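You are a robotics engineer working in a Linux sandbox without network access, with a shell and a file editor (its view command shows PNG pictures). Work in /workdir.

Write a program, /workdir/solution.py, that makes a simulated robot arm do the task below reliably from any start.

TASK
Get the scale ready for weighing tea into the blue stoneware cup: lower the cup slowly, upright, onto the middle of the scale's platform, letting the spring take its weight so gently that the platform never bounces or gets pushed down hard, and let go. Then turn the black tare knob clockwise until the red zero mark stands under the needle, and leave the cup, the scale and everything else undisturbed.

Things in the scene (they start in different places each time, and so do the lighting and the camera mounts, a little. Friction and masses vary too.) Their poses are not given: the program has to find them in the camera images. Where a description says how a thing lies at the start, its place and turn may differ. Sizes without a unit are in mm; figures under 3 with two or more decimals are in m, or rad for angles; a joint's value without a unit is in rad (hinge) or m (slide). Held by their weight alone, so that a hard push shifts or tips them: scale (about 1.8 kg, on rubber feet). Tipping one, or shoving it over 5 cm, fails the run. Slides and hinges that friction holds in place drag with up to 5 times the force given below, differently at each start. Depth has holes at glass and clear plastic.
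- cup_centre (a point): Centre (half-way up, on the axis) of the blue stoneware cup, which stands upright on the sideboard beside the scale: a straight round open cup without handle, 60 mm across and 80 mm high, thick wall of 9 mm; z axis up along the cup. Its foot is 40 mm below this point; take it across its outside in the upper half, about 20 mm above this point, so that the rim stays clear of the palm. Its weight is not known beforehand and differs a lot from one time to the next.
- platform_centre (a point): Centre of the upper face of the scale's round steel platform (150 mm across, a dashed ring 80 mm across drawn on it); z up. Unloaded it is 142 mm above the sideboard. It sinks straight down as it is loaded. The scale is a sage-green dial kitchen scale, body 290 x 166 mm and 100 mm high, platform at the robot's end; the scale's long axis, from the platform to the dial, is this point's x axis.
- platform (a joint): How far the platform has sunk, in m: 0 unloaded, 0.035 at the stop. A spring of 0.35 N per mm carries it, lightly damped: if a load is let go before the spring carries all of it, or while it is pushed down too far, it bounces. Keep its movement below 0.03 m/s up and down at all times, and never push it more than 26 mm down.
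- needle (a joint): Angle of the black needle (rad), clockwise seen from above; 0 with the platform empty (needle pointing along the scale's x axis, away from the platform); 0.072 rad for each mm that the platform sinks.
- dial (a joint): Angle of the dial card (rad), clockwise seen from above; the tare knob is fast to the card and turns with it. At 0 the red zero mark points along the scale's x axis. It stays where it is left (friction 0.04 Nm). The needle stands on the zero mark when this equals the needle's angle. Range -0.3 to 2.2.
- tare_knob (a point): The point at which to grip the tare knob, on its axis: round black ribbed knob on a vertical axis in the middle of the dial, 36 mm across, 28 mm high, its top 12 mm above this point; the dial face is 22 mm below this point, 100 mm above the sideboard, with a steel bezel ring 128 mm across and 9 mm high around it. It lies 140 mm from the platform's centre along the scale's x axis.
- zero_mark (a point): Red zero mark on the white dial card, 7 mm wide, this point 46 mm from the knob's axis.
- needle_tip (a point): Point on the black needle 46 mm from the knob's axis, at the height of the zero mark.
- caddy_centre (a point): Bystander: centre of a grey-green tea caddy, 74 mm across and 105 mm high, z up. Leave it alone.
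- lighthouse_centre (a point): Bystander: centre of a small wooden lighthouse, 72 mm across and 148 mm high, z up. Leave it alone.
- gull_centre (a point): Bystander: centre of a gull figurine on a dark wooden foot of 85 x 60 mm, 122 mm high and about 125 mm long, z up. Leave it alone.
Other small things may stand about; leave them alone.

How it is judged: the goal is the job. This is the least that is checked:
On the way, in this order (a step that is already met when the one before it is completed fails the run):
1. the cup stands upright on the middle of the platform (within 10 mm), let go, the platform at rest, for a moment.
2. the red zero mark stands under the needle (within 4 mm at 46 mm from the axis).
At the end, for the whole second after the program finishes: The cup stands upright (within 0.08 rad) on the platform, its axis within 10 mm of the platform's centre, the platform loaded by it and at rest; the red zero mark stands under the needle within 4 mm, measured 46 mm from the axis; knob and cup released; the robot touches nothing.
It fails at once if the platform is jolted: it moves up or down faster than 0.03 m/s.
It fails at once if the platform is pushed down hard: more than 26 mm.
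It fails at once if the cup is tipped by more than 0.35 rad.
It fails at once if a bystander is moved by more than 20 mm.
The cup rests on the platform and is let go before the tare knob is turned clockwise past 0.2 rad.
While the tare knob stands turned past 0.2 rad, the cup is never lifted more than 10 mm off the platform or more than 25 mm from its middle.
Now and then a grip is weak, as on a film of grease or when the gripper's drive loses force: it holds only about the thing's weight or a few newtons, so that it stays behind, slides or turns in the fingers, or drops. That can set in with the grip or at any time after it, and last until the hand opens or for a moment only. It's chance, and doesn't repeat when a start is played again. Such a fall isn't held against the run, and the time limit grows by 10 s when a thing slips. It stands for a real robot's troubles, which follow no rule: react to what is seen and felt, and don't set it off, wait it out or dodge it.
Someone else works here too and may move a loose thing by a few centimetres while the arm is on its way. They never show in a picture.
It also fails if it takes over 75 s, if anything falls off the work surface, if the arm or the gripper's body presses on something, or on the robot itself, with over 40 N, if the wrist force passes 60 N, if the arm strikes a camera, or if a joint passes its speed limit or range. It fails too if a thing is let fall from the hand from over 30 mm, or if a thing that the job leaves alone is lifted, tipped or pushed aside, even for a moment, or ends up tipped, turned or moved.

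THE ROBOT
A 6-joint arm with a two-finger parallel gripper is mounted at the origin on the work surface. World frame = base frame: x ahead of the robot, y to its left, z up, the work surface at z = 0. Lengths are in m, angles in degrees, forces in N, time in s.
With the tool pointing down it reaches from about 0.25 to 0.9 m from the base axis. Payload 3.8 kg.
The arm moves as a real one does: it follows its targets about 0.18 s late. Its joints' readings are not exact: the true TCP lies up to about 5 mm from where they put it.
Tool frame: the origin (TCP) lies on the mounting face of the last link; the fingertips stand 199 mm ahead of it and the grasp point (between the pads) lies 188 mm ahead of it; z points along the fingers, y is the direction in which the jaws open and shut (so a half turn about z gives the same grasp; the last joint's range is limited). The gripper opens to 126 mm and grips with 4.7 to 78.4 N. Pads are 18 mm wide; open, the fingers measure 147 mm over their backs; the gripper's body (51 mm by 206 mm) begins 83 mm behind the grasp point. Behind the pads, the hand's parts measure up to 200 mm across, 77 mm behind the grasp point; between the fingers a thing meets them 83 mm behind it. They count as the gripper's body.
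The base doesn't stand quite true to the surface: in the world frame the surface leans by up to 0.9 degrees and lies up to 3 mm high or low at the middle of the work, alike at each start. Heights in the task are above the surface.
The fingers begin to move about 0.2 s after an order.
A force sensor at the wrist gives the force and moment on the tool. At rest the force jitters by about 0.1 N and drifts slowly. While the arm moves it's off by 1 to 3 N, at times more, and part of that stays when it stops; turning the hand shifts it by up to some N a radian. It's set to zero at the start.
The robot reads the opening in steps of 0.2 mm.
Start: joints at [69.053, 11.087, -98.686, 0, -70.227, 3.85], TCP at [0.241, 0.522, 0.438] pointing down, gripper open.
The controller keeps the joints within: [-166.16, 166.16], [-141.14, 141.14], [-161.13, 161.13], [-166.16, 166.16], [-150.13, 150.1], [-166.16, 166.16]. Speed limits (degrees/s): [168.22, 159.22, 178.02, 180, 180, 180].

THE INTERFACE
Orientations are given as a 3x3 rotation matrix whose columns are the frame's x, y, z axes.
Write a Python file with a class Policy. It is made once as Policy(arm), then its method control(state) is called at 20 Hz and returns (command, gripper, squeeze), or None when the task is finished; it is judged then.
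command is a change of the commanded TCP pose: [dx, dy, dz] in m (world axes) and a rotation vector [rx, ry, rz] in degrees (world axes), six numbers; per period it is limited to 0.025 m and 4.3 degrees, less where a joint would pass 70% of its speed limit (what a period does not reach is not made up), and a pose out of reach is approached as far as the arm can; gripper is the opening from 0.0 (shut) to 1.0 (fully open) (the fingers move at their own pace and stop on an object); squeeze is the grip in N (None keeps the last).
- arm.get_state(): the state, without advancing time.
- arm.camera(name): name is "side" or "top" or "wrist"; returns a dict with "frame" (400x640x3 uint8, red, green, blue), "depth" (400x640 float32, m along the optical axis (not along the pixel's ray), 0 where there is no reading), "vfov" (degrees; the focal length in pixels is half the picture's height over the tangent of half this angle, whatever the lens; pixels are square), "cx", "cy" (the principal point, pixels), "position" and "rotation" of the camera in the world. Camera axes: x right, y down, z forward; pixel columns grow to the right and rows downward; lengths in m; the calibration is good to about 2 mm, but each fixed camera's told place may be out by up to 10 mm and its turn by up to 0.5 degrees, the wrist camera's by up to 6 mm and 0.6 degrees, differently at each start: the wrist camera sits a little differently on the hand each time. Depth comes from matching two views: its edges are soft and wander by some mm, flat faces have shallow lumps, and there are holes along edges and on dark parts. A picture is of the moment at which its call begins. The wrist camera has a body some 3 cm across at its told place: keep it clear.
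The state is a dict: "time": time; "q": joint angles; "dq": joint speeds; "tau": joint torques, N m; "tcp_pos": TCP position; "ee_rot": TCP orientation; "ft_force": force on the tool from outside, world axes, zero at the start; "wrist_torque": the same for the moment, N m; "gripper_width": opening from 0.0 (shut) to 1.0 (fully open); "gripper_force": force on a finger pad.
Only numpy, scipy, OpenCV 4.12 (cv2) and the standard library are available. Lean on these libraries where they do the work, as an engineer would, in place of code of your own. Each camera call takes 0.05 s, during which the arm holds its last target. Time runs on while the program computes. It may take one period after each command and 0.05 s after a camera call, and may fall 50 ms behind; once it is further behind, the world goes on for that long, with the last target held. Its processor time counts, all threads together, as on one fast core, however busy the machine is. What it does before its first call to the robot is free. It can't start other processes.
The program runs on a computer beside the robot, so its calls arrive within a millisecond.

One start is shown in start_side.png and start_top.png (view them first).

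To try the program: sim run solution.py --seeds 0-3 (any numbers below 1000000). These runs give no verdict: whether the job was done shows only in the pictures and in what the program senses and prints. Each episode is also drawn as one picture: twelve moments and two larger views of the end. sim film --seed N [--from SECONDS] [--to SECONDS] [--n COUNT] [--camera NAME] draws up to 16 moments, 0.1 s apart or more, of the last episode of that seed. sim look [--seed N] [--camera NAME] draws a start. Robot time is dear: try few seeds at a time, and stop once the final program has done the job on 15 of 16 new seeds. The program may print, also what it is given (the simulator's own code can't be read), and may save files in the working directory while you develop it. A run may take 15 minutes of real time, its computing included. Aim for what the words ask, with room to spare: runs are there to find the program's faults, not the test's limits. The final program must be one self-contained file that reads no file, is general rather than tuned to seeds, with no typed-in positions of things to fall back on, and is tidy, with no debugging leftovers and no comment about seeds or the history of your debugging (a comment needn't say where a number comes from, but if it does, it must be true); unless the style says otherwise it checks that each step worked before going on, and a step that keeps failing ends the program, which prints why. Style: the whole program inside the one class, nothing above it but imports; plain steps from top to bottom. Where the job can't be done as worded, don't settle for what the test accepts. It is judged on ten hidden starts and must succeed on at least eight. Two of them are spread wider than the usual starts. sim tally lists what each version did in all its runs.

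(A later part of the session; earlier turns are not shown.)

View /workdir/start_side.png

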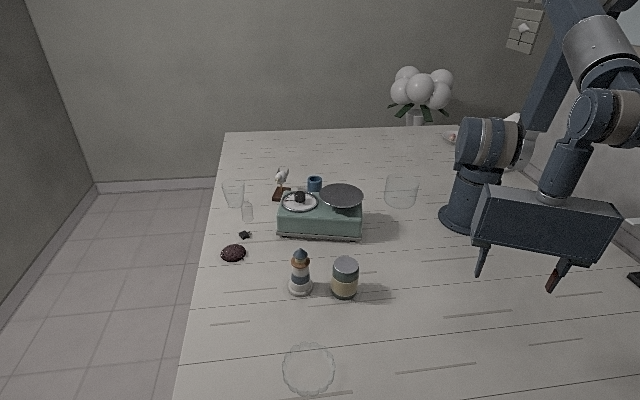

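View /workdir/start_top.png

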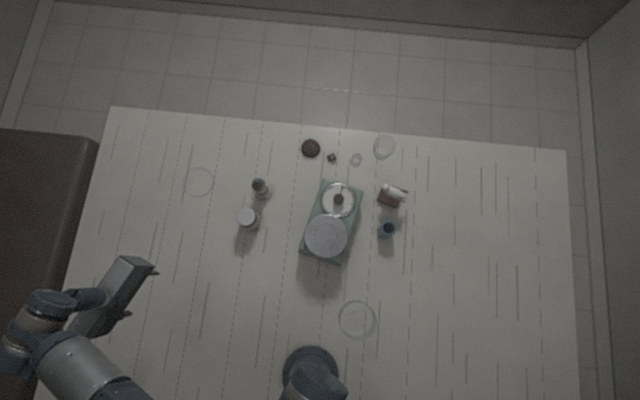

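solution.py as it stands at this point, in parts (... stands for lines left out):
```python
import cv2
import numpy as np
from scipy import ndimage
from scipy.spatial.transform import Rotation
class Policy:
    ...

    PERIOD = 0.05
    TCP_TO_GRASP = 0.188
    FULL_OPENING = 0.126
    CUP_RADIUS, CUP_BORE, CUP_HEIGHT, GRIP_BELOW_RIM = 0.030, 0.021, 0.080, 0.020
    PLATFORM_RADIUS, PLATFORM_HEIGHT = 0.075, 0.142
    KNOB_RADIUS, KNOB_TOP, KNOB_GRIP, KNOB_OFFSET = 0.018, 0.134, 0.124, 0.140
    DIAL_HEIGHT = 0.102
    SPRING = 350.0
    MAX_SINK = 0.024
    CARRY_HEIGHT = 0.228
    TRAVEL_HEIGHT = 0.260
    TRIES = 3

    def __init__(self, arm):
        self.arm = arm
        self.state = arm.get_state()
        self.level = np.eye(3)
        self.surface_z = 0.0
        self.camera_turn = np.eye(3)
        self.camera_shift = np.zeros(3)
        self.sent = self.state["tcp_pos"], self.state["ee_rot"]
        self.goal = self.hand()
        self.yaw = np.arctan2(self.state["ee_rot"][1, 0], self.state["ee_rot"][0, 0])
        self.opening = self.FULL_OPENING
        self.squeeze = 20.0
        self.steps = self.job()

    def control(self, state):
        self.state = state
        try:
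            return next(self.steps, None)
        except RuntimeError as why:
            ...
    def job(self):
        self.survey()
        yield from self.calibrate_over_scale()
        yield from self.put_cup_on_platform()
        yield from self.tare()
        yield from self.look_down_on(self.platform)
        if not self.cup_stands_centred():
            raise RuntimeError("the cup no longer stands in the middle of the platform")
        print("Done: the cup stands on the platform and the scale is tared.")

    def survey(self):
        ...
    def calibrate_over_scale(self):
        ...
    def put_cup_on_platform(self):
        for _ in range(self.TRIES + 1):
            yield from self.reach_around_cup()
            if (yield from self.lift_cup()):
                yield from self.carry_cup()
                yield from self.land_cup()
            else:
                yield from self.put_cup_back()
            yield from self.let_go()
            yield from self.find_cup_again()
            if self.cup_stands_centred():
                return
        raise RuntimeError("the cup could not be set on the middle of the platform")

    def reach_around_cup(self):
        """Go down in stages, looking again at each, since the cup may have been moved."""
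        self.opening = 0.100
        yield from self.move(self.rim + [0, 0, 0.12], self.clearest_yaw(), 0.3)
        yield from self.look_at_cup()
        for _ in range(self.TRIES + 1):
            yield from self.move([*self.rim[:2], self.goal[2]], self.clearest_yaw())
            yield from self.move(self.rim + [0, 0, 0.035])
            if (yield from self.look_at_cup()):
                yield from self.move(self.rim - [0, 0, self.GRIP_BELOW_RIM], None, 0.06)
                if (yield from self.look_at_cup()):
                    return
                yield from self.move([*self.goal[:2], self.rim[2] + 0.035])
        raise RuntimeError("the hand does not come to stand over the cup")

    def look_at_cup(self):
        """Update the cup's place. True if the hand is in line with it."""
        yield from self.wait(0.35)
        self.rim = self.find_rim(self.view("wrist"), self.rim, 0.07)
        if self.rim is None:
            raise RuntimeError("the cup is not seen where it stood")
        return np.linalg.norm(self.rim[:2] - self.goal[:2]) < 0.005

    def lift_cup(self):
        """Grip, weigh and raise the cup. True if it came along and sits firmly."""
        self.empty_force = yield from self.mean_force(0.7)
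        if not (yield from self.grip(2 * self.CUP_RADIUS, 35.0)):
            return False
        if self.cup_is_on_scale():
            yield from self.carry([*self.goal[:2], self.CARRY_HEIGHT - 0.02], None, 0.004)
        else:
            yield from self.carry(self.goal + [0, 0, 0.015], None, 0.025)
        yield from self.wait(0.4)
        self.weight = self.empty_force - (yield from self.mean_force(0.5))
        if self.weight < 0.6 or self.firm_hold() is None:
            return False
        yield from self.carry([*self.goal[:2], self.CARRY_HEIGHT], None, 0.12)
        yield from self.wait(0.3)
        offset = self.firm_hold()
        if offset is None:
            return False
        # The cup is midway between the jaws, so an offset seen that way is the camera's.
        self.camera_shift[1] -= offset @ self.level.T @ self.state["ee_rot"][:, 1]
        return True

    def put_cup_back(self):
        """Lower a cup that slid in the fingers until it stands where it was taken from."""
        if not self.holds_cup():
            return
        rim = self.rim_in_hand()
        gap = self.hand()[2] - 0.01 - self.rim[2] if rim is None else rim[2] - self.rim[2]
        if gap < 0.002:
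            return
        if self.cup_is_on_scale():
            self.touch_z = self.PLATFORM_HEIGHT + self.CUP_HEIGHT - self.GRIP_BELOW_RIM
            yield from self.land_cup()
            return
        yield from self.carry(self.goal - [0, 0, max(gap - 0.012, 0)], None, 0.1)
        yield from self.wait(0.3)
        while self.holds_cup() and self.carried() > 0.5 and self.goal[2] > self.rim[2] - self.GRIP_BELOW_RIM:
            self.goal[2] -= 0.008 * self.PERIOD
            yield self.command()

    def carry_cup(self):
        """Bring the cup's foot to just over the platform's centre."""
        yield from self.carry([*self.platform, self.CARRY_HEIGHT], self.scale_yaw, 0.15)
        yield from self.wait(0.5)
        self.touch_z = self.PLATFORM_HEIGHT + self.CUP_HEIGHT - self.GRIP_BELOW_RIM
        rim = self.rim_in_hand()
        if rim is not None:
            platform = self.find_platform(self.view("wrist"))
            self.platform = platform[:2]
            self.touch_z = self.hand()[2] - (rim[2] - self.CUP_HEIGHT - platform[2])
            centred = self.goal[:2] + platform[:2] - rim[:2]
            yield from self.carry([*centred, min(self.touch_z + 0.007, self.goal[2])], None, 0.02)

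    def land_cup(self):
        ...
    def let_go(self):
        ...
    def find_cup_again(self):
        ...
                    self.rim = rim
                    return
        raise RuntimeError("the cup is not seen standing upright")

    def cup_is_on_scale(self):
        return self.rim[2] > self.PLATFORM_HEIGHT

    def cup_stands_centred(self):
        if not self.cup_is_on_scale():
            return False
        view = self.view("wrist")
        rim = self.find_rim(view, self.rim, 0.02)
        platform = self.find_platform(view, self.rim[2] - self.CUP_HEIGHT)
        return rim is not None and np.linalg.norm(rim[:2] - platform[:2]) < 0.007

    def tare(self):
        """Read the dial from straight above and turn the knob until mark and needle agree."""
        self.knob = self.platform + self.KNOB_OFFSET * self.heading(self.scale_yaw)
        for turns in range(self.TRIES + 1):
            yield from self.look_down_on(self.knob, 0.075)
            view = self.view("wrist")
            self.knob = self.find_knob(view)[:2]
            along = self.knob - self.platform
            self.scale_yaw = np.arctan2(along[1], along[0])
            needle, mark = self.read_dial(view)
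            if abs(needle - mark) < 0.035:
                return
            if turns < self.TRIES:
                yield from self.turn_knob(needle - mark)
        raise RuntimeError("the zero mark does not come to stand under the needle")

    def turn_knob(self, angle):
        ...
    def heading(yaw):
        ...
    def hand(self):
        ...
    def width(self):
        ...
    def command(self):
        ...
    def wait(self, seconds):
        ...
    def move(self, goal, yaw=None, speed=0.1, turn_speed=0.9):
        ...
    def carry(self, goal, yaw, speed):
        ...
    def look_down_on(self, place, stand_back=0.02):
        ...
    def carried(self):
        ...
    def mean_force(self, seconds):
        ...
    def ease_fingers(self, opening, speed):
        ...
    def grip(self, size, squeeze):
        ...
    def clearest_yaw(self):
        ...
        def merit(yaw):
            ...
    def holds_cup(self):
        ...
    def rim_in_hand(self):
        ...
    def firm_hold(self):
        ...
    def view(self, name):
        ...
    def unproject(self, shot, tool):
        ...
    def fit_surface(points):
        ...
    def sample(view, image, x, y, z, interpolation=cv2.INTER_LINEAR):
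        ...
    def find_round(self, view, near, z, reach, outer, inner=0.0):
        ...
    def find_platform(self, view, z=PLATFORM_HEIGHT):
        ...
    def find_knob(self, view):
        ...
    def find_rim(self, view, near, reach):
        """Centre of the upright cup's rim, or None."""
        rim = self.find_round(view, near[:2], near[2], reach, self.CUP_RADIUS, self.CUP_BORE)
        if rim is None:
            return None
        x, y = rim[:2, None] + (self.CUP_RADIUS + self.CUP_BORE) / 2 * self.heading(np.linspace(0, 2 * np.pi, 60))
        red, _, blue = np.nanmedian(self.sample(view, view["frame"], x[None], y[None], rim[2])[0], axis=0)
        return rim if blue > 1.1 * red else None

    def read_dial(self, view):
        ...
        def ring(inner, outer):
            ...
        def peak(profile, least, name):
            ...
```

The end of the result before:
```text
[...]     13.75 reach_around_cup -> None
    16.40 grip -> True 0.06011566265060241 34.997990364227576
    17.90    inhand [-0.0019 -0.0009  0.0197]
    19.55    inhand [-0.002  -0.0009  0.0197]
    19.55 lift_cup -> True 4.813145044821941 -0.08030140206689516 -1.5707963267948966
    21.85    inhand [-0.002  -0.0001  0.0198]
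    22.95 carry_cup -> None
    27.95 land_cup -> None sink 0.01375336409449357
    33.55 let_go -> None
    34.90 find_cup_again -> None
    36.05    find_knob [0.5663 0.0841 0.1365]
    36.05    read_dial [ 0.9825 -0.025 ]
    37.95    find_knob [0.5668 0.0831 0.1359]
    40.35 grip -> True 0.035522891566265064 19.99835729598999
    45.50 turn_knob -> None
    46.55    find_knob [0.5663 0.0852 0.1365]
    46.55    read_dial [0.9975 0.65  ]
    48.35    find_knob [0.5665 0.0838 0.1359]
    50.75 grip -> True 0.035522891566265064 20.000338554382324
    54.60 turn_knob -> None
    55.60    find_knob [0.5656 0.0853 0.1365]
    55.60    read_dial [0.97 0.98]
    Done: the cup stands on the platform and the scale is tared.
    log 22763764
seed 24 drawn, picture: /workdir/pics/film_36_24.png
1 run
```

```bash
cd /workdir; cat > dev/ed5.py <<'E'
s=open('solution.py').read()
def rep(a,b):
    global s
    assert s.count(a)==1,a
    s=s.replace(a,b)
def cut(a,b,n):
    global s
    i=s.index(a);j=s.index(b,i);s=s[:i]+n+s[j:]
cut("    def reach_around_cup(","    def lift_cup(",'''    def reach_around_cup(self):
        """Go down in stages, looking again at each, since the cup may have been moved."""
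        self.opening = 0.100
        for _ in range(self.TRIES + 2):
            yield from self.move(self.rim + [0, 0, 0.12], self.clearest_yaw(), 0.3)
            if not (yield from self.in_line_with_cup(0.012)):
                continue
            yield from self.move(self.rim + [0, 0, 0.035])
            if (yield from self.in_line_with_cup(0.006)):
                yield from self.move(self.rim - [0, 0, self.GRIP_BELOW_RIM], None, 0.06)
                if (yield from self.in_line_with_cup(0.005)):
                    return
            yield from self.move([*self.goal[:2], self.rim[2] + 0.12])
        raise RuntimeError("the cup is not found under the hand")

    def in_line_with_cup(self, tolerance):
        """Look, update the cup's place and tell whether the hand is in line with it."""
        yield from self.wait(0.35)
        rim = self.find_rim(self.view("wrist"), self.rim, 0.07)
        if rim is None:
            return False
        self.rim = rim
        return np.linalg.norm(rim[:2] - self.goal[:2]) < tolerance

''')
rep('''        return rim if blue > 1.1 * red else None''','''        scene_red, _, scene_blue = np.median(view["frame"][::8, ::8], axis=(0, 1))
        return rim if blue * scene_red > 1.08 * red * scene_blue else None''')
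rep('''        yield from self.tare()
        yield from self.look_down_on(self.platform)
        if not self.cup_stands_centred():
            raise RuntimeError("the cup no longer stands in the middle of the platform")
        print("Done: the cup stands on the platform and the scale is tared.")
''','''        tare_error = yield from self.tare()
        yield from self.look_down_on(self.platform)
        off_centre = self.cup_off_centre()
        if off_centre > self.CENTRED:
            raise RuntimeError("the cup no longer stands in the middle of the platform")
        print(f"Done: cup {off_centre * 1000:.1f} mm from the middle, "
              f"zero mark {tare_error * self.MARK_RADIUS * 1000:.1f} mm from the needle.")
''')
rep("            if self.cup_stands_centred():","            if self.cup_off_centre() <= self.CENTRED:")
cut("    def cup_stands_centred(","    def tare(",'''    def cup_off_centre(self):
        """How far the cup is from the platform's middle; infinite unless upright on it."""
        if not self.cup_is_on_scale():
            return np.inf
        view = self.view("wrist")
        rim = self.find_rim(view, self.rim, 0.02)
        platform = self.find_platform(view, self.rim[2] - self.CUP_HEIGHT)
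        return np.inf if rim is None else np.linalg.norm(rim[:2] - platform[:2])

''')
rep('''            if abs(needle - mark) < 0.035:
                return
''','''            if abs(needle - mark) < self.TARED:
                return abs(needle - mark)
''')
rep("    DIAL_HEIGHT = 0.102\n","    DIAL_HEIGHT, MARK_RADIUS = 0.102, 0.046\n")
rep("    SPRING = 350.0\n","    SPRING = 350.0  # N/m\n")
rep("    TRIES = 3\n","    CENTRED = 0.007\n    TARED = 0.035\n    TRIES = 3\n")
rep('''            self.touch_z = self.PLATFORM_HEIGHT + self.CUP_HEIGHT - self.GRIP_BELOW_RIM
            yield from self.land_cup()''','''            yield from self.land_cup()''')
rep('''        self.touch_z = self.PLATFORM_HEIGHT + self.CUP_HEIGHT - self.GRIP_BELOW_RIM
        rim = self.rim_in_hand()''','''        rim = self.rim_in_hand()''')
rep('''        self.empty_force = yield from self.mean_force(0.7)
''','''        self.touch_z = self.PLATFORM_HEIGHT + self.CUP_HEIGHT - self.GRIP_BELOW_RIM
        self.empty_force = yield from self.mean_force(0.7)
''')
rep('''        self.weight = self.empty_force - (yield from self.mean_force(0.5))
        if self.weight <''','''        weight = self.empty_force - (yield from self.mean_force(0.5))
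        if weight <''')
rep('''        self.squeeze = 20.0
''','''        self.squeeze = 20.0
        self.platform = self.knob = None  # x, y of their axes
        self.scale_yaw = None
        self.rim = None  # centre of the cup's rim where the cup last stood
        self.obstacles = None
        self.empty_force = None  # upward force reading with nothing in the hand
        self.touch_z = None  # the hand's height at which the held cup meets the platform
''')
open('solution.py','w').write(s)
E
python3 dev/ed5.py; cat solution.py; sim run solution.py --seeds 100-115
```

```text
import cv2
import numpy as np
from scipy import ndimage
from scipy.spatial.transform import Rotation


class Policy:
    """Sets the cup on the spring scale and turns the tare knob to zero it.

    job() holds the steps. Steps are generators that yield one command a period.
    Lengths are in m and angles in rad. Places are given in a frame that is level
    with the sideboard; the hand's place is that of its grasp point.
    """

    PERIOD = 0.05
    TCP_TO_GRASP = 0.188
    FULL_OPENING = 0.126
    CUP_RADIUS, CUP_BORE, CUP_HEIGHT, GRIP_BELOW_RIM = 0.030, 0.021, 0.080, 0.020
    PLATFORM_RADIUS, PLATFORM_HEIGHT = 0.075, 0.142
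    KNOB_RADIUS, KNOB_TOP, KNOB_GRIP, KNOB_OFFSET = 0.018, 0.134, 0.124, 0.140
    DIAL_HEIGHT, MARK_RADIUS = 0.102, 0.046
    SPRING = 350.0  # N/m
    MAX_SINK = 0.024
    CARRY_HEIGHT = 0.228
    TRAVEL_HEIGHT = 0.260
    CENTRED = 0.007
    TARED = 0.035
    TRIES = 3

    def __init__(self, arm):
        self.arm = arm
        self.state = arm.get_state()
        self.level = np.eye(3)
        self.surface_z = 0.0
        self.camera_turn = np.eye(3)
        self.camera_shift = np.zeros(3)
        self.sent = self.state["tcp_pos"], self.state["ee_rot"]
        self.goal = self.hand()
        self.yaw = np.arctan2(self.state["ee_rot"][1, 0], self.state["ee_rot"][0, 0])
        self.opening = self.FULL_OPENING
        self.squeeze = 20.0
        self.platform = self.knob = None  # x, y of their axes
        self.scale_yaw = None
        self.rim = None  # centre of the cup's rim where the cup last stood
        self.obstacles = None
        self.empty_force = None  # upward force reading with nothing in the hand
        self.touch_z = None  # the hand's height at which the held cup meets the platform
        self.steps = self.job()

    def control(self, state):
        self.state = state
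        try:
            return next(self.steps, None)
        except RuntimeError as why:
            print(f"Stopped: {why}")
            return None

    # ------------------------------------------------------------------ the job

    def job(self):
        self.survey()
        yield from self.calibrate_over_scale()
        yield from self.put_cup_on_platform()
        tare_error = yield from self.tare()
        yield from self.look_down_on(self.platform)
        off_centre = self.cup_off_centre()
        if off_centre > self.CENTRED:
            raise RuntimeError("the cup no longer stands in the middle of the platform")
        print(f"Done: cup {off_centre * 1000:.1f} mm from the middle, "
              f"zero mark {tare_error * self.MARK_RADIUS * 1000:.1f} mm from the needle.")

    def survey(self):
        """Find the scale and the cup roughly, and all that is in the way, from above."""
        view = self.view("top")
        points = view["points"]
        normal, offset = self.fit_surface(points)
        height = points @ normal - offset
        standing = (points[..., 0] > 0.2) & (height > 0.02) & (height < 0.2)
        labels = ndimage.label(standing & (height > 0.045))[0]
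        things = [labels == i for i in 1 + np.flatnonzero(np.bincount(labels.ravel())[1:] > 40)]
        low_things = [m for m in things if m.sum() < 400 and np.percentile(height[m], 90) < 0.095]
        if not low_things:
            raise RuntimeError("the cup is not seen")

        platform_high = abs(height - self.PLATFORM_HEIGHT) < 0.01
        scale = max(things, key=lambda m: np.sum(m & platform_high))
        if np.sum(scale & platform_high) < 400:
            raise RuntimeError("the scale is not seen")
        self.platform = np.median(points[scale & platform_high][:, :2], axis=0)
        along = points[scale][:, :2].mean(axis=0) - self.platform
        self.scale_yaw = np.arctan2(along[1], along[0])

        blueness = view["frame"][..., 2] / (view["frame"][..., 0] + 1.0)
        cup = max(low_things, key=lambda m: np.median(blueness[m]))
        self.rim = np.r_[points[cup][:, :2].mean(axis=0), self.CUP_HEIGHT]
        others = standing & ~ndimage.binary_dilation(cup, iterations=4)
        self.obstacles = np.c_[points[others][:, :2], height[others]]

    def calibrate_over_scale(self):
        """View the platform with the hand turned two ways. What turns with the hand is
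        the wrist camera's mounting error; what stays is the true slope and place."""
        shots = []
        for yaw in self.scale_yaw + np.array([1.7, -0.4]):
            beside = self.platform - 0.045 * self.heading(yaw)
            yield from self.move([*beside, self.goal[2]], yaw, 0.3)
            yield from self.move([*beside, self.PLATFORM_HEIGHT + 0.04], yaw, 0.12)
            yield from self.wait(0.3)
            shots.append((self.arm.camera("wrist"), self.state["ee_rot"]))
        turns = np.vstack([np.c_[np.eye(2), tool[:2, :2]] for _, tool in shots])

        slopes = [self.fit_surface(self.unproject(*shot)["points"])[0][:2] for shot in shots]
        nx, ny, ex, ey = np.linalg.solve(turns, np.concatenate(slopes))
        self.camera_turn = Rotation.from_rotvec([ey, -ex, 0]).as_matrix()
        self.level = Rotation.from_rotvec([-ny, nx, 0]).as_matrix()
        heights = np.array([self.unproject(*shot)["points"][::4, ::4, 2] for shot in shots])
        self.surface_z = np.median(heights[abs(heights) < 0.025])
        self.goal = self.hand()

        places = [self.find_platform(self.unproject(*shot))[:2] for shot in shots]
        x, y, ex, ey = np.linalg.solve(turns, np.concatenate(places))
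        self.camera_shift = np.array([-ex, -ey, 0])
        self.platform = np.array([x, y])
        if np.linalg.norm(self.camera_shift) > 0.016:
            raise RuntimeError("the two views of the platform disagree")

    def put_cup_on_platform(self):
        for _ in range(self.TRIES + 1):
            yield from self.reach_around_cup()
            if (yield from self.lift_cup()):
                yield from self.carry_cup()
                yield from self.land_cup()
            else:
                yield from self.put_cup_back()
            yield from self.let_go()
            yield from self.find_cup_again()
            if self.cup_off_centre() <= self.CENTRED:
                return
        raise RuntimeError("the cup could not be set on the middle of the platform")

    def reach_around_cup(self):
        """Go down in stages, looking again at each, since the cup may have been moved."""
        self.opening = 0.100
        for _ in range(self.TRIES + 2):
            yield from self.move(self.rim + [0, 0, 0.12], self.clearest_yaw(), 0.3)
            if not (yield from self.in_line_with_cup(0.012)):
                continue
            yield from self.move(self.rim + [0, 0, 0.035])
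            if (yield from self.in_line_with_cup(0.006)):
                yield from self.move(self.rim - [0, 0, self.GRIP_BELOW_RIM], None, 0.06)
                if (yield from self.in_line_with_cup(0.005)):
                    return
            yield from self.move([*self.goal[:2], self.rim[2] + 0.12])
        raise RuntimeError("the cup is not found under the hand")

    def in_line_with_cup(self, tolerance):
        """Look, update the cup's place and tell whether the hand is in line with it."""
        yield from self.wait(0.35)
        rim = self.find_rim(self.view("wrist"), self.rim, 0.07)
        if rim is None:
            return False
        self.rim = rim
        return np.linalg.norm(rim[:2] - self.goal[:2]) < tolerance

    def lift_cup(self):
        """Grip, weigh and raise the cup. True if it came along and sits firmly."""
        self.touch_z = self.PLATFORM_HEIGHT + self.CUP_HEIGHT - self.GRIP_BELOW_RIM
        self.empty_force = yield from self.mean_force(0.7)
        if not (yield from self.grip(2 * self.CUP_RADIUS, 35.0)):
            return False
        if self.cup_is_on_scale():
            yield from self.carry([*self.goal[:2], self.CARRY_HEIGHT - 0.02], None, 0.004)
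        else:
            yield from self.carry(self.goal + [0, 0, 0.015], None, 0.025)
        yield from self.wait(0.4)
        weight = self.empty_force - (yield from self.mean_force(0.5))
        if weight < 0.6 or self.firm_hold() is None:
            return False
        yield from self.carry([*self.goal[:2], self.CARRY_HEIGHT], None, 0.12)
        yield from self.wait(0.3)
        offset = self.firm_hold()
        if offset is None:
            return False
        # The cup is midway between the jaws, so an offset seen that way is the camera's.
        self.camera_shift[1] -= offset @ self.level.T @ self.state["ee_rot"][:, 1]
        return True

    def put_cup_back(self):
        """Lower a cup that slid in the fingers until it stands where it was taken from."""
        if not self.holds_cup():
            return
        rim = self.rim_in_hand()
        gap = self.hand()[2] - 0.01 - self.rim[2] if rim is None else rim[2] - self.rim[2]
        if gap < 0.002:
            return
        if self.cup_is_on_scale():
            yield from self.land_cup()
            return
        yield from self.carry(self.goal - [0, 0, max(gap - 0.012, 0)], None, 0.1)
        yield from self.wait(0.3)
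        while self.holds_cup() and self.carried() > 0.5 and self.goal[2] > self.rim[2] - self.GRIP_BELOW_RIM:
            self.goal[2] -= 0.008 * self.PERIOD
            yield self.command()

    def carry_cup(self):
        """Bring the cup's foot to just over the platform's centre."""
        yield from self.carry([*self.platform, self.CARRY_HEIGHT], self.scale_yaw, 0.15)
        yield from self.wait(0.5)
        rim = self.rim_in_hand()
        if rim is not None:
            platform = self.find_platform(self.view("wrist"))
            self.platform = platform[:2]
            self.touch_z = self.hand()[2] - (rim[2] - self.CUP_HEIGHT - platform[2])
            centred = self.goal[:2] + platform[:2] - rim[:2]
            yield from self.carry([*centred, min(self.touch_z + 0.007, self.goal[2])], None, 0.02)

    def land_cup(self):
        """Lower the cup until the spring carries all its weight.

        Each force reading tells at what height the hand would carry nothing, and the
        hand homes in on their mean. It never backs up: the joints stick, then jump.
        """
        balance = []
        while self.holds_cup():
            z = self.hand()[2]
            balance.append(z - self.carried() / self.SPRING)
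            to_go = z - np.mean(balance[-25:])
            if to_go < 0.0002 and len(balance) > 5:
                yield from self.wait(0.4)
                return
            if self.goal[2] < self.touch_z - self.MAX_SINK:
                raise RuntimeError("the spring does not take the cup's weight")
            self.goal[2] -= self.PERIOD * np.clip(1.5 * to_go, 0.001, 0.006)
            yield self.command()

    def let_go(self):
        """Open the hand. Over the scale the grip fades, so any load left passes over gently."""
        if self.holds_cup() and self.hand()[2] > self.PLATFORM_HEIGHT:
            self.opening, stop, slack = self.width() - 0.0007, self.width() + 0.0025, 0
            while slack < 6 and self.opening < stop:
                force = self.state["gripper_force"]
                slack = slack + 1 if force < 0.15 else 0
                self.opening += self.PERIOD * np.clip(0.00004 * force, 0.00025, 0.0012)
                yield self.command()
        self.opening = 0.100
        yield from self.wait(0.6)

    def find_cup_again(self):
        """Look for the released cup, on the platform or on the sideboard."""
        below_hand = self.hand()[:2]
        yield from self.move([*self.goal[:2], self.TRAVEL_HEIGHT], None, 0.12)
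        for place in (below_hand, self.platform, self.rim[:2]):
            yield from self.look_down_on(place)
            view = self.view("wrist")
            for z in self.CUP_HEIGHT + np.array([0.135, 0.123, 0]):
                rim = self.find_rim(view, np.r_[place, z], 0.12)
                if rim is not None:
                    self.rim = rim
                    return
        raise RuntimeError("the cup is not seen standing upright")

    def cup_is_on_scale(self):
        return self.rim[2] > self.PLATFORM_HEIGHT

    def cup_off_centre(self):
        """How far the cup is from the platform's middle; infinite unless upright on it."""
        if not self.cup_is_on_scale():
            return np.inf
        view = self.view("wrist")
        rim = self.find_rim(view, self.rim, 0.02)
        platform = self.find_platform(view, self.rim[2] - self.CUP_HEIGHT)
        return np.inf if rim is None else np.linalg.norm(rim[:2] - platform[:2])

    def tare(self):
        """Read the dial from straight above and turn the knob until mark and needle agree."""
        self.knob = self.platform + self.KNOB_OFFSET * self.heading(self.scale_yaw)
        for turns in range(self.TRIES + 1):
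            yield from self.look_down_on(self.knob, 0.075)
            view = self.view("wrist")
            self.knob = self.find_knob(view)[:2]
            along = self.knob - self.platform
            self.scale_yaw = np.arctan2(along[1], along[0])
            needle, mark = self.read_dial(view)
            if abs(needle - mark) < self.TARED:
                return abs(needle - mark)
            if turns < self.TRIES:
                yield from self.turn_knob(needle - mark)
        raise RuntimeError("the zero mark does not come to stand under the needle")

    def turn_knob(self, angle):
        """Turn the knob clockwise, with the hand lying across the scale to clear the cup."""
        self.opening = 0.060
        yield from self.move([*self.knob, self.TRAVEL_HEIGHT], self.scale_yaw + angle / 2, 0.15)
        yield from self.move([*self.knob, self.KNOB_TOP + 0.022], None, 0.12)
        yield from self.wait(0.35)
        self.knob = self.find_knob(self.view("wrist"))[:2]
        yield from self.move([*self.knob, self.KNOB_GRIP], None, 0.05)
        if (yield from self.grip(2 * self.KNOB_RADIUS, 20.0)):
            yield from self.move(self.goal, self.yaw - angle, turn_speed=0.5)
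            yield from self.wait(0.3)
        self.opening = max(self.width() - 0.001, 0)
        yield from self.ease_fingers(self.width() + 0.004, 0.004)
        self.opening = 0.060
        yield from self.wait(0.4)
        yield from self.move([*self.goal[:2], self.TRAVEL_HEIGHT], None, 0.12)

    # ------------------------------------------------------------ hand and arm

    @staticmethod
    def heading(yaw):
        return np.array([np.cos(yaw), np.sin(yaw)])

    def hand(self):
        grasp = self.state["tcp_pos"] + self.TCP_TO_GRASP * self.state["ee_rot"][:, 2]
        return grasp @ self.level - [0, 0, self.surface_z]

    def width(self):
        return self.state["gripper_width"] * self.FULL_OPENING

    def command(self):
        """The command that takes the arm's target to self.goal and self.yaw."""
        position = self.level @ (self.goal + [0, 0, self.surface_z + self.TCP_TO_GRASP])
        rotation = self.level @ Rotation.from_euler("xz", [np.pi, self.yaw]).as_matrix()
< truncated lines 323-326 >
...p.r_[shift, turn], self.opening / self.FULL_OPENING, self.squeeze

    def wait(self, seconds):
        for _ in range(round(seconds / self.PERIOD)):
            yield self.command()

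    def move(self, goal, yaw=None, speed=0.1, turn_speed=0.9):
        """Move in a straight line at the given mean speeds, easing in and out."""
        start, start_yaw = self.goal.copy(), self.yaw
        shift = np.array(goal) - start
        turn = 0.0 if yaw is None else yaw - start_yaw
        distance = np.linalg.norm(shift)
        seconds = max(distance / speed, abs(turn) / turn_speed, 1.6 * np.sqrt(distance))
        for phase in np.linspace(0, np.pi, int(seconds / self.PERIOD) + 2)[1:]:
            share = (1 - np.cos(phase)) / 2
            self.goal, self.yaw = start + share * shift, start_yaw + share * turn
            yield self.command()

    def carry(self, goal, yaw, speed):
        """Move, but stop at once if the cup leaves the fingers."""
        for command in self.move(goal, yaw, speed):
            yield command
            if not self.holds_cup():
                return

    def look_down_on(self, place, stand_back=0.02):
        behind = place - stand_back * self.heading(self.scale_yaw)
        yield from self.move([*behind, self.TRAVEL_HEIGHT], self.scale_yaw, 0.15)
        yield from self.wait(0.45)

    def carried(self):
        """How much of the cup's weight the hand bears."""
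        return self.empty_force - self.state["ft_force"][2]

    def mean_force(self, seconds):
        readings = []
        for command in self.wait(seconds):
            yield command
            readings.append(self.state["ft_force"][2])
        return np.mean(readings)

    def ease_fingers(self, opening, speed):
        periods = int(abs(opening - self.opening) / speed / self.PERIOD) + 1
        for value in np.linspace(self.opening, opening, periods + 1)[1:]:
            self.opening = value
            yield self.command()

    def grip(self, size, squeeze):
        """Close gently. True if a thing of this size is then in the fingers."""
        self.squeeze = squeeze
        yield from self.ease_fingers(size + 0.007, 0.1)
        yield from self.ease_fingers(size - 0.004, 0.01)
        self.opening = 0.0
        yield from self.wait(0.4)
        return abs(self.width() - size) < 0.005

    def clearest_yaw(self):
        """The hand's turn at the cup that keeps fingers and body clear of other things."""
        offsets, tall = self.obstacles[:, :2] - self.rim[:2], self.obstacles[:, 2] > 0.115

        def merit(yaw):
            x, y = abs(offsets @ self.heading(yaw)), abs(offsets @ self.heading(yaw + np.pi / 2))
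            half_x, half_y = np.where(tall, 0.026, 0.012), np.where(tall, 0.103, 0.068)
            gaps = np.hypot(np.maximum(x - half_x, 0), np.maximum(y - half_y, 0))
            return min(gaps.min(), 0.04) - 0.003 * abs(yaw - self.scale_yaw)

        yaws = self.scale_yaw + np.radians(np.arange(-90, 91, 10))
        in_range = abs(yaws - np.arctan2(self.rim[1], self.rim[0])) < 2.5
        return max(yaws[in_range], key=merit)

    def holds_cup(self):
        return abs(self.width() - 2 * self.CUP_RADIUS) < 0.006

    def rim_in_hand(self):
        """Where the rim of the held cup is, also if it has slid down, or None."""
        if self.holds_cup():
            view = self.view("wrist")
            for above_hand in (self.GRIP_BELOW_RIM, 0.010, 0.0, -0.010):
                rim = self.find_rim(view, self.hand() + [0, 0, above_hand], 0.015)
                if rim is not None:
                    return rim
        return None

    def firm_hold(self):
        """The rim's small offset from where the fingers should hold it; None if it slid."""
        rim = self.rim_in_hand()
        if rim is None:
            return None
        offset = rim - self.hand() - [0, 0, self.GRIP_BELOW_RIM]
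        return offset if np.linalg.norm(offset) < 0.006 else None

    # ------------------------------------------------------------------ seeing

    def view(self, name):
        return self.unproject(self.arm.camera(name), self.state["ee_rot"] if name == "wrist" else None)

    def unproject(self, shot, tool):
        """Add each pixel's place to a picture, correcting the wrist camera's pose."""
        position, rotation = shot["position"], shot["rotation"]
        if tool is not None:
            position = position + tool @ self.camera_shift
            rotation = tool @ self.camera_turn @ tool.T @ rotation
        position, rotation = position @ self.level - [0, 0, self.surface_z], self.level.T @ rotation
        rows, columns = shot["depth"].shape
        focal = rows / 2 / np.tan(np.radians(shot["vfov"]) / 2)
        matrix = np.array([[focal, 0, shot["cx"]], [0, focal, shot["cy"]], [0, 0, 1]])
        depth = np.where(shot["depth"] > 0, shot["depth"], np.nan)
        v, u = np.mgrid[:rows, :columns].astype(np.float32)
        to_world = np.c_[rotation @ np.linalg.inv(matrix), position]
        points = cv2.transform(cv2.merge([u * depth, v * depth, depth]), to_world)
        return {"frame": shot["frame"], "points": points, "position": position, "project": matrix @ rotation.T}

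    @staticmethod
    def fit_surface(points):
        """Normal and offset of the sideboard's plane."""
        points = points[::4, ::4].reshape(-1, 3).astype(float)
        points = points[(abs(points[:, 2]) < 0.035) & (abs(points[:, 0] - 0.5) < 0.3) & (abs(points[:, 1]) < 0.5)]
        if len(points) < 200:
            raise RuntimeError("the sideboard is not seen")
        terms, keep = np.c_[points[:, :2], np.ones(len(points))], slice(None)
        for _ in range(5):
            plane = np.linalg.lstsq(terms[keep], points[keep, 2], rcond=None)[0]
            misfit = points[:, 2] - terms @ plane
            keep = abs(misfit) < 2.5 * misfit[keep].std()
        return np.array([-plane[0], -plane[1], 1]), plane[2]

    @staticmethod
    def sample(view, image, x, y, z, interpolation=cv2.INTER_LINEAR):
        """What an image shows at the places x, y on the level plane at height z."""
        rays = (np.dstack([x, y, np.full_like(x, z)]) - view["position"]) @ view["project"].T
        pixels = (rays[..., :2] / rays[..., 2:]).astype(np.float32)
        return cv2.remap(image.astype(np.float32), pixels, None, interpolation, borderValue=(np.nan,) * 3)

    def find_round(self, view, near, z, reach, outer, inner=0.0):
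        """Centre of the level disc or ring whose top is near height z, or None."""
        step, band = 0.001, 0.004
        span = np.arange(-round((outer + band) / step), round((outer + band) / step) + 1) * step
        radius = np.hypot(*np.meshgrid(span, span))
        face = (radius <= outer) & (radius >= inner)
        edge = (radius > outer - band) & (radius <= outer + band) | (abs(radius - inner) < band) & (inner > 0)
        template = np.where(face, 1, -1).astype(np.float32) * edge
        for reach, flatness in ((reach, 0.008), (0.005, 0.003)):
            half = len(span) // 2 + round(reach / step)
            offsets = np.arange(-half, half + 1) * step
            x, y = np.meshgrid(near[0] + offsets, near[1] + offsets)
            above = self.sample(view, view["points"][..., 2], x, y, z, cv2.INTER_NEAREST) - z
            evidence = (abs(above) < flatness).astype(np.float32) - (above < -flatness)
            score = cv2.matchTemplate(evidence, template, cv2.TM_CCORR)
            row, column = np.unravel_index(score.argmax(), score.shape)
            window = np.s_[row:row + len(span), column:column + len(span)]
            on_face = above[window][face & (evidence[window] > 0)]
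            if len(on_face) < 0.3 * face.sum() or score.max() < 0.25 * edge.sum():
                return None
            peak = np.maximum(score - 0.9 * score.max(), 0)
            row, column = ndimage.center_of_mass(peak)
            near = near[:2] + (np.array([column, row]) - round(reach / step)) * step
            z += np.median(on_face)
        # Seen aslant, the top of the side wall passes for face and draws the fit to the camera.
        slant = (view["position"][:2] - near) / (view["position"][2] - z)
        return np.r_[near - 0.7 * flatness * slant, z]

    def find_platform(self, view, z=PLATFORM_HEIGHT):
        found = self.find_round(view, self.platform, z, 0.05, self.PLATFORM_RADIUS)
        if found is None:
            raise RuntimeError("the platform is not seen")
        return found

    def find_knob(self, view):
        found = self.find_round(view, self.knob, self.KNOB_TOP, 0.04, self.KNOB_RADIUS)
        if found is None:
            raise RuntimeError("the knob is not seen")
        return found

    def find_rim(self, view, near, reach):
        """Centre of the upright cup's rim, or None."""
        rim = self.find_round(view, near[:2], near[2], reach, self.CUP_RADIUS, self.CUP_BORE)
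        if rim is None:
            return None
        x, y = rim[:2, None] + (self.CUP_RADIUS + self.CUP_BORE) / 2 * self.heading(np.linspace(0, 2 * np.pi, 60))
        red, _, blue = np.nanmedian(self.sample(view, view["frame"], x[None], y[None], rim[2])[0], axis=0)
        scene_red, _, scene_blue = np.median(view["frame"][::8, ::8], axis=(0, 1))
        return rim if blue * scene_red > 1.08 * red * scene_blue else None

    def read_dial(self, view):
        """Angles of the needle and of the zero mark, clockwise from the scale's axis."""
        angles = np.arange(-0.6, 2.5, 0.005)

        def ring(inner, outer):
            angle, radius = np.meshgrid(self.scale_yaw - angles, np.arange(inner, outer, 0.001))
            x, y = self.knob[0] + radius * np.cos(angle), self.knob[1] + radius * np.sin(angle)
            return np.log(self.sample(view, view["frame"], x, y, self.DIAL_HEIGHT) + 5)

        def peak(profile, least, name):
            if not profile.max() > least:
                raise RuntimeError(f"the {name} is not seen")
            lit = angles[(profile > 0.4 * profile.max()) & (abs(angles - angles[profile.argmax()]) < 0.2)]
            return (lit[0] + lit[-1]) / 2

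        grey = ring(0.025, 0.039).mean(axis=(0, 2))
        colour = ring(0.046, 0.053).mean(axis=0)
        redness = colour[:, 0] - colour[:, 1:].mean(axis=1)
        return (peak(ndimage.black_tophat(grey, 50), 0.2, "needle"),
                peak(redness - np.median(redness), 0.2, "zero mark"))
seed 100: ran (45.65 s)
  peaks (forces smoothed over 0.04 s; joint_speed as a share of its limit): {'wrist_N': 7.16, 'joint_speed': 0.48}
  printed:
    Done: cup 1.9 mm from the middle, zero mark 0.3 mm from the needle.
seed 101: ran (43.4 s)
  peaks (forces smoothed over 0.04 s; joint_speed as a share of its limit): {'wrist_N': 6.68, 'joint_speed': 0.48}
  printed:
    Done: cup 1.0 mm from the middle, zero mark 0.2 mm from the needle.
seed 102: ran (43.7 s)
  peaks (forces smoothed over 0.04 s; joint_speed as a share of its limit): {'wrist_N': 6.84, 'joint_speed': 0.52}; upsets: ['cup was moved 26 mm at 1.1 s']
  printed:
    Done: cup 1.4 mm from the middle, zero mark 0.0 mm from the needle.
seed 103: ran (45.15 s)
  peaks (forces smoothed over 0.04 s; joint_speed as a share of its limit): {'wrist_N': 12.3, 'joint_speed': 0.53}; upsets: ['cup was moved 18 mm at 6.8 s']
  printed:
    Done: cup 0.7 mm from the middle, zero mark 0.6 mm from the needle.
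seed 104: ran (44.8 s)
  peaks (forces smoothed over 0.04 s; joint_speed as a share of its limit): {'wrist_N': 11.54, 'joint_speed': 0.48}
  printed:
    Done: cup 1.8 mm from the middle, zero mark 0.3 mm from the needle.
seed 105: ran (44.15 s)
  peaks (forces smoothed over 0.04 s; joint_speed as a share of its limit): {'wrist_N': 11.66, 'joint_speed': 0.52}; upsets: ['cup was moved 29 mm at 5.9 s']
  printed:
    Done: cup 0.7 mm from the middle, zero mark 0.2 mm from the needle.
seed 106: ran (43.5 s)
  peaks (forces smoothed over 0.04 s; joint_speed as a share of its limit): {'wrist_N': 11.89, 'joint_speed': 0.49}
  printed:
    Done: cup 1.1 mm from the middle, zero mark 0.2 mm from the needle.
seed 107: ran (52.15 s)
  peaks (forces smoothed over 0.04 s; joint_speed as a share of its limit): {'wrist_N': 9.02, 'joint_speed': 0.49}
  printed:
    Done: cup 0.3 mm from the middle, zero mark 0.2 mm from the needle.
seed 108: ran (43.25 s)
  peaks (forces smoothed over 0.04 s; joint_speed as a share of its limit): {'wrist_N': 8.23, 'joint_speed': 0.48}; upsets: ['cup was moved 27 mm at 6.2 s']
  printed:
    Done: cup 0.4 mm from the middle, zero mark 0.5 mm from the needle.
seed 109: ran (41.8 s)
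  peaks (forces smoothed over 0.04 s; joint_speed as a share of its limit): {'wrist_N': 14.94, 'joint_speed': 0.5}
  printed:
    Done: cup 0.6 mm from the middle, zero mark 0.9 mm from the needle.
seed 110: ran (44.05 s)
  peaks (forces smoothed over 0.04 s; joint_speed as a share of its limit): {'wrist_N': 4.97, 'joint_speed': 0.49}
  printed:
    Done: cup 0.9 mm from the middle, zero mark 0.1 mm from the needle.
seed 111: ran (47.75 s)
  peaks (forces smoothed over 0.04 s; joint_speed as a share of its limit): {'wrist_N': 6.6, 'joint_speed': 0.49}
  printed:
    Done: cup 0.9 mm from the middle, zero mark 0.7 mm from the needle.
seed 112: ran (43.9 s)
  peaks (forces smoothed over 0.04 s; joint_speed as a share of its limit): {'wrist_N': 6.73, 'joint_speed': 0.47}
  printed:
    Done: cup 0.7 mm from the middle, zero mark 0.6 mm from the needle.
seed 113: ran (48.9 s)
  peaks (forces smoothed over 0.04 s; joint_speed as a share of its limit): {'wrist_N': 15.58, 'joint_speed': 0.47}
  printed:
    Done: cup 1.5 mm from the middle, zero mark 0.1 mm from the needle.
seed 114: ran (43.8 s)
  peaks (forces smoothed over 0.04 s; joint_speed as a share of its limit): {'wrist_N': 6.96, 'joint_speed': 0.51}
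  printed:
    Done: cup 1.1 mm from the middle, zero mark 0.6 mm from the needle.
seed 115: ran (44.5 s)
  peaks (forces smoothed over 0.04 s; joint_speed as a share of its limit): {'wrist_N': 6.11, 'joint_speed': 0.56}
  printed:
    Done: cup 0.2 mm from the middle, zero mark 0.0 mm from the needle.
seed 100 drawn, picture: /workdir/pics/film_52_100.png
seed 101 drawn, picture: /workdir/pics/film_52_101.png
seed 102 drawn, picture: /workdir/pics/film_52_102.png
seed 103 drawn, picture: /workdir/pics/film_52_103.png
seed 104 drawn, picture: /workdir/pics/film_52_104.png
seed 105 drawn, picture: /workdir/pics/film_52_105.png
seed 106 drawn, picture: /workdir/pics/film_52_106.png
seed 107 drawn, picture: /workdir/pics/film_52_107.png
seed 108 drawn, picture: /workdir/pics/film_52_108.png
seed 109 drawn, picture: /workdir/pics/film_52_109.png
seed 110 drawn, picture: /workdir/pics/film_52_110.png
seed 111 drawn, picture: /workdir/pics/film_52_111.png
seed 112 drawn, picture: /workdir/pics/film_52_112.png
seed 113 drawn, picture: /workdir/pics/film_52_113.png
seed 114 drawn, picture: /workdir/pics/film_52_114.png
seed 115 drawn, picture: /workdir/pics/film_52_115.png
16 run
```

View /workdir/pics/film_52_107.png

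View /workdir/pics/film_52_113.png

```bash
cd /workdir; sim tally | tail -30; python3 -c "
import cv2,numpy as np
a=[cv2.imread('pics/film_52_%d.png'%i) for i in range(100,116)];print(a[0].shape)"
```

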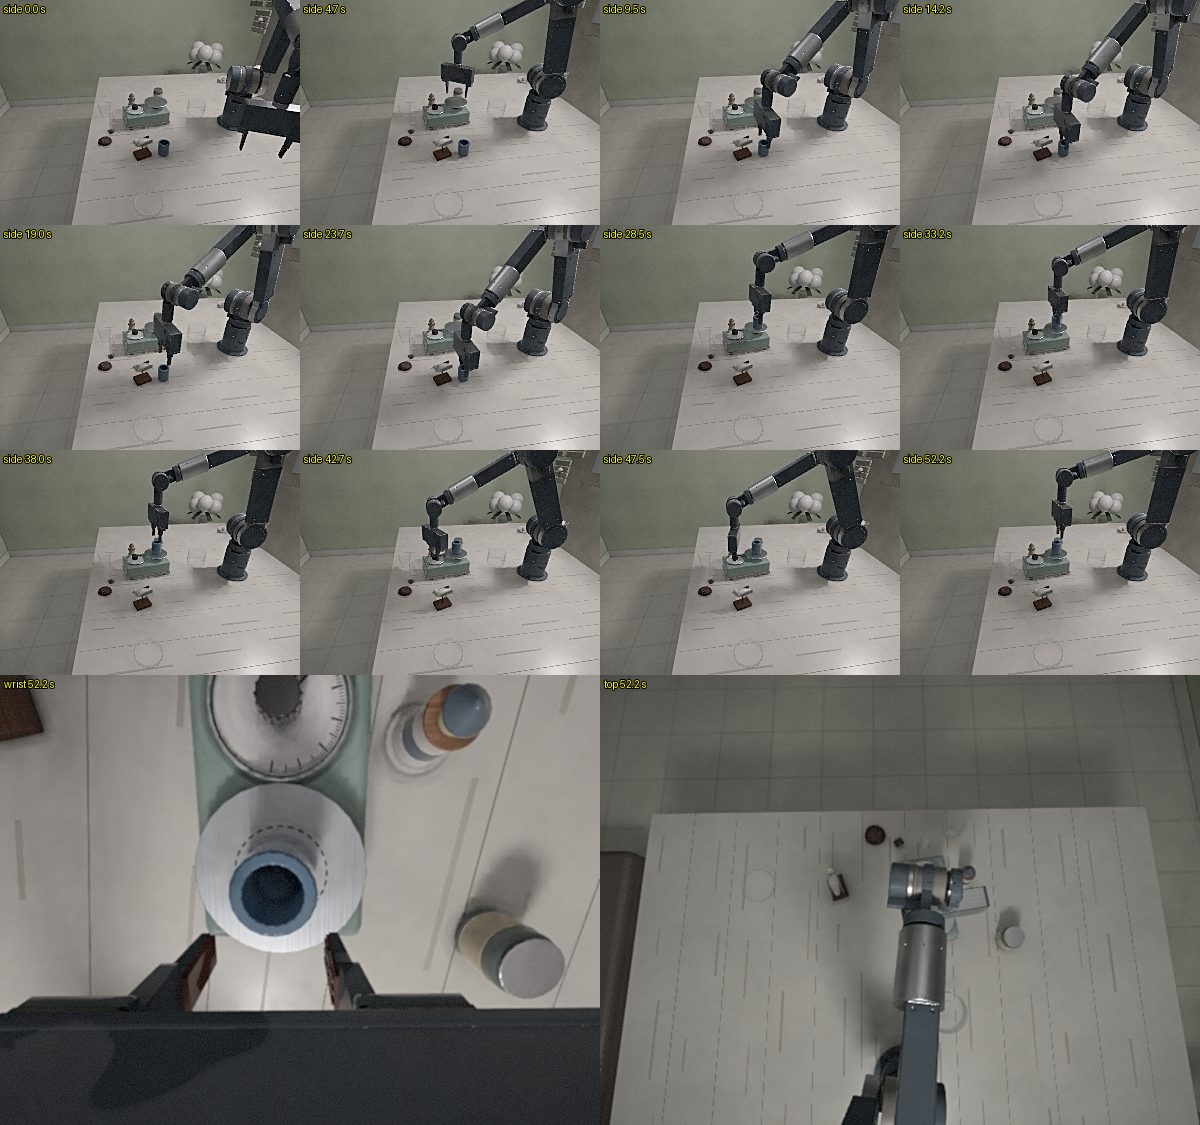

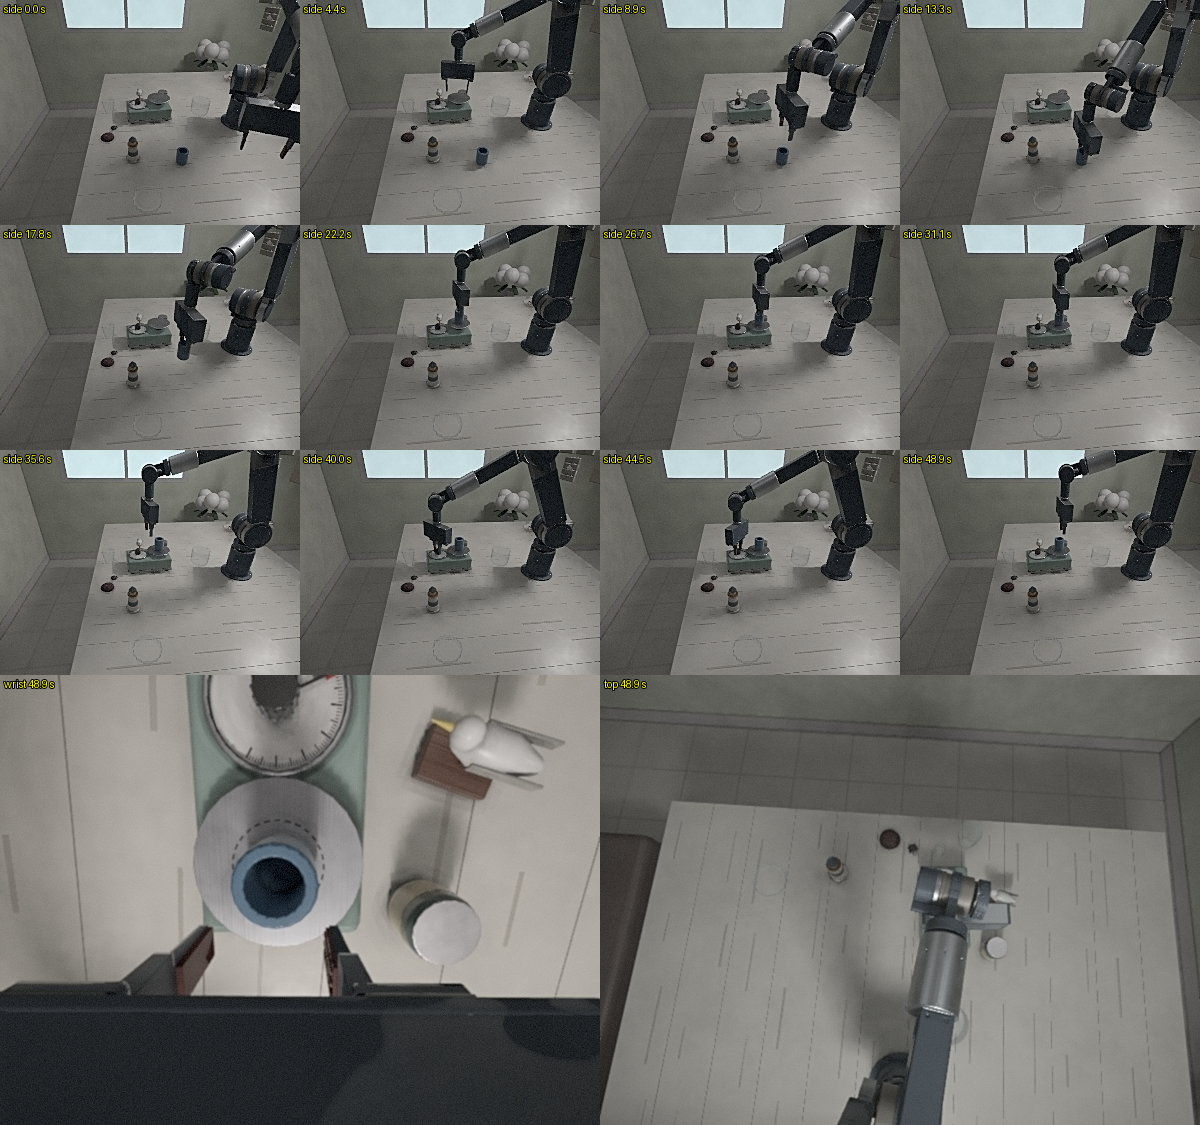

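```text
versions 1-1: 6 runs
version 2, dev/p2.py: 1 runs, on seeds 0; peak wrist force 2 N, highest fall 0 mm, largest shift of a thing to be left alone 0 mm
version 3, dev/run.py: 1 runs, on seeds 0; peak wrist force 18 N, highest fall 0 mm, largest shift of a thing to be left alone 0 mm
version 4, dev/run.py: 4 runs, on seeds 0-3; peak wrist force 15 N, highest fall 0 mm, largest shift of a thing to be left alone 0 mm
version 5, dev/run.py: 4 runs, on seeds 0,2,4-5; peak wrist force 15 N, highest fall 0 mm, largest shift of a thing to be left alone 0 mm
version 6, dev/run.py: 3 runs, on seeds 2-3,6; peak wrist force 17 N, highest fall 0 mm, largest shift of a thing to be left alone 0 mm
version 7, dev/run.py: 12 runs, on seeds 7-18; peak wrist force 18 N, highest fall 0 mm, largest shift of a thing to be left alone 0 mm
version 8, dev/run_drop_lift.py: 1 runs, on seeds 20; peak wrist force 11 N, highest fall 98 mm, largest shift of a thing to be left alone 0 mm
version 9, dev/run_drop_carry.py: 1 runs, on seeds 21; peak wrist force 8 N, highest fall 71 mm, largest shift of a thing to be left alone 0 mm
version 10, dev/run_offcentre.py: 1 runs, on seeds 22; peak wrist force 9 N, highest fall 0 mm, largest shift of a thing to be left alone 0 mm
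version 11, dev/run_slide.py: 1 runs, on seeds 23; peak wrist force 15 N, highest fall 0 mm, largest shift of a thing to be left alone 0 mm
version 12, dev/run_knob.py: 1 runs, on seeds 24; peak wrist force 9 N, highest fall 0 mm, largest shift of a thing to be left alone 0 mm
version 13, solution.py as it stands: 16 runs, on seeds 100-115; peak wrist force 16 N, highest fall 0 mm, largest shift of a thing to be left alone 0 mm
(1125, 1200, 3)
```

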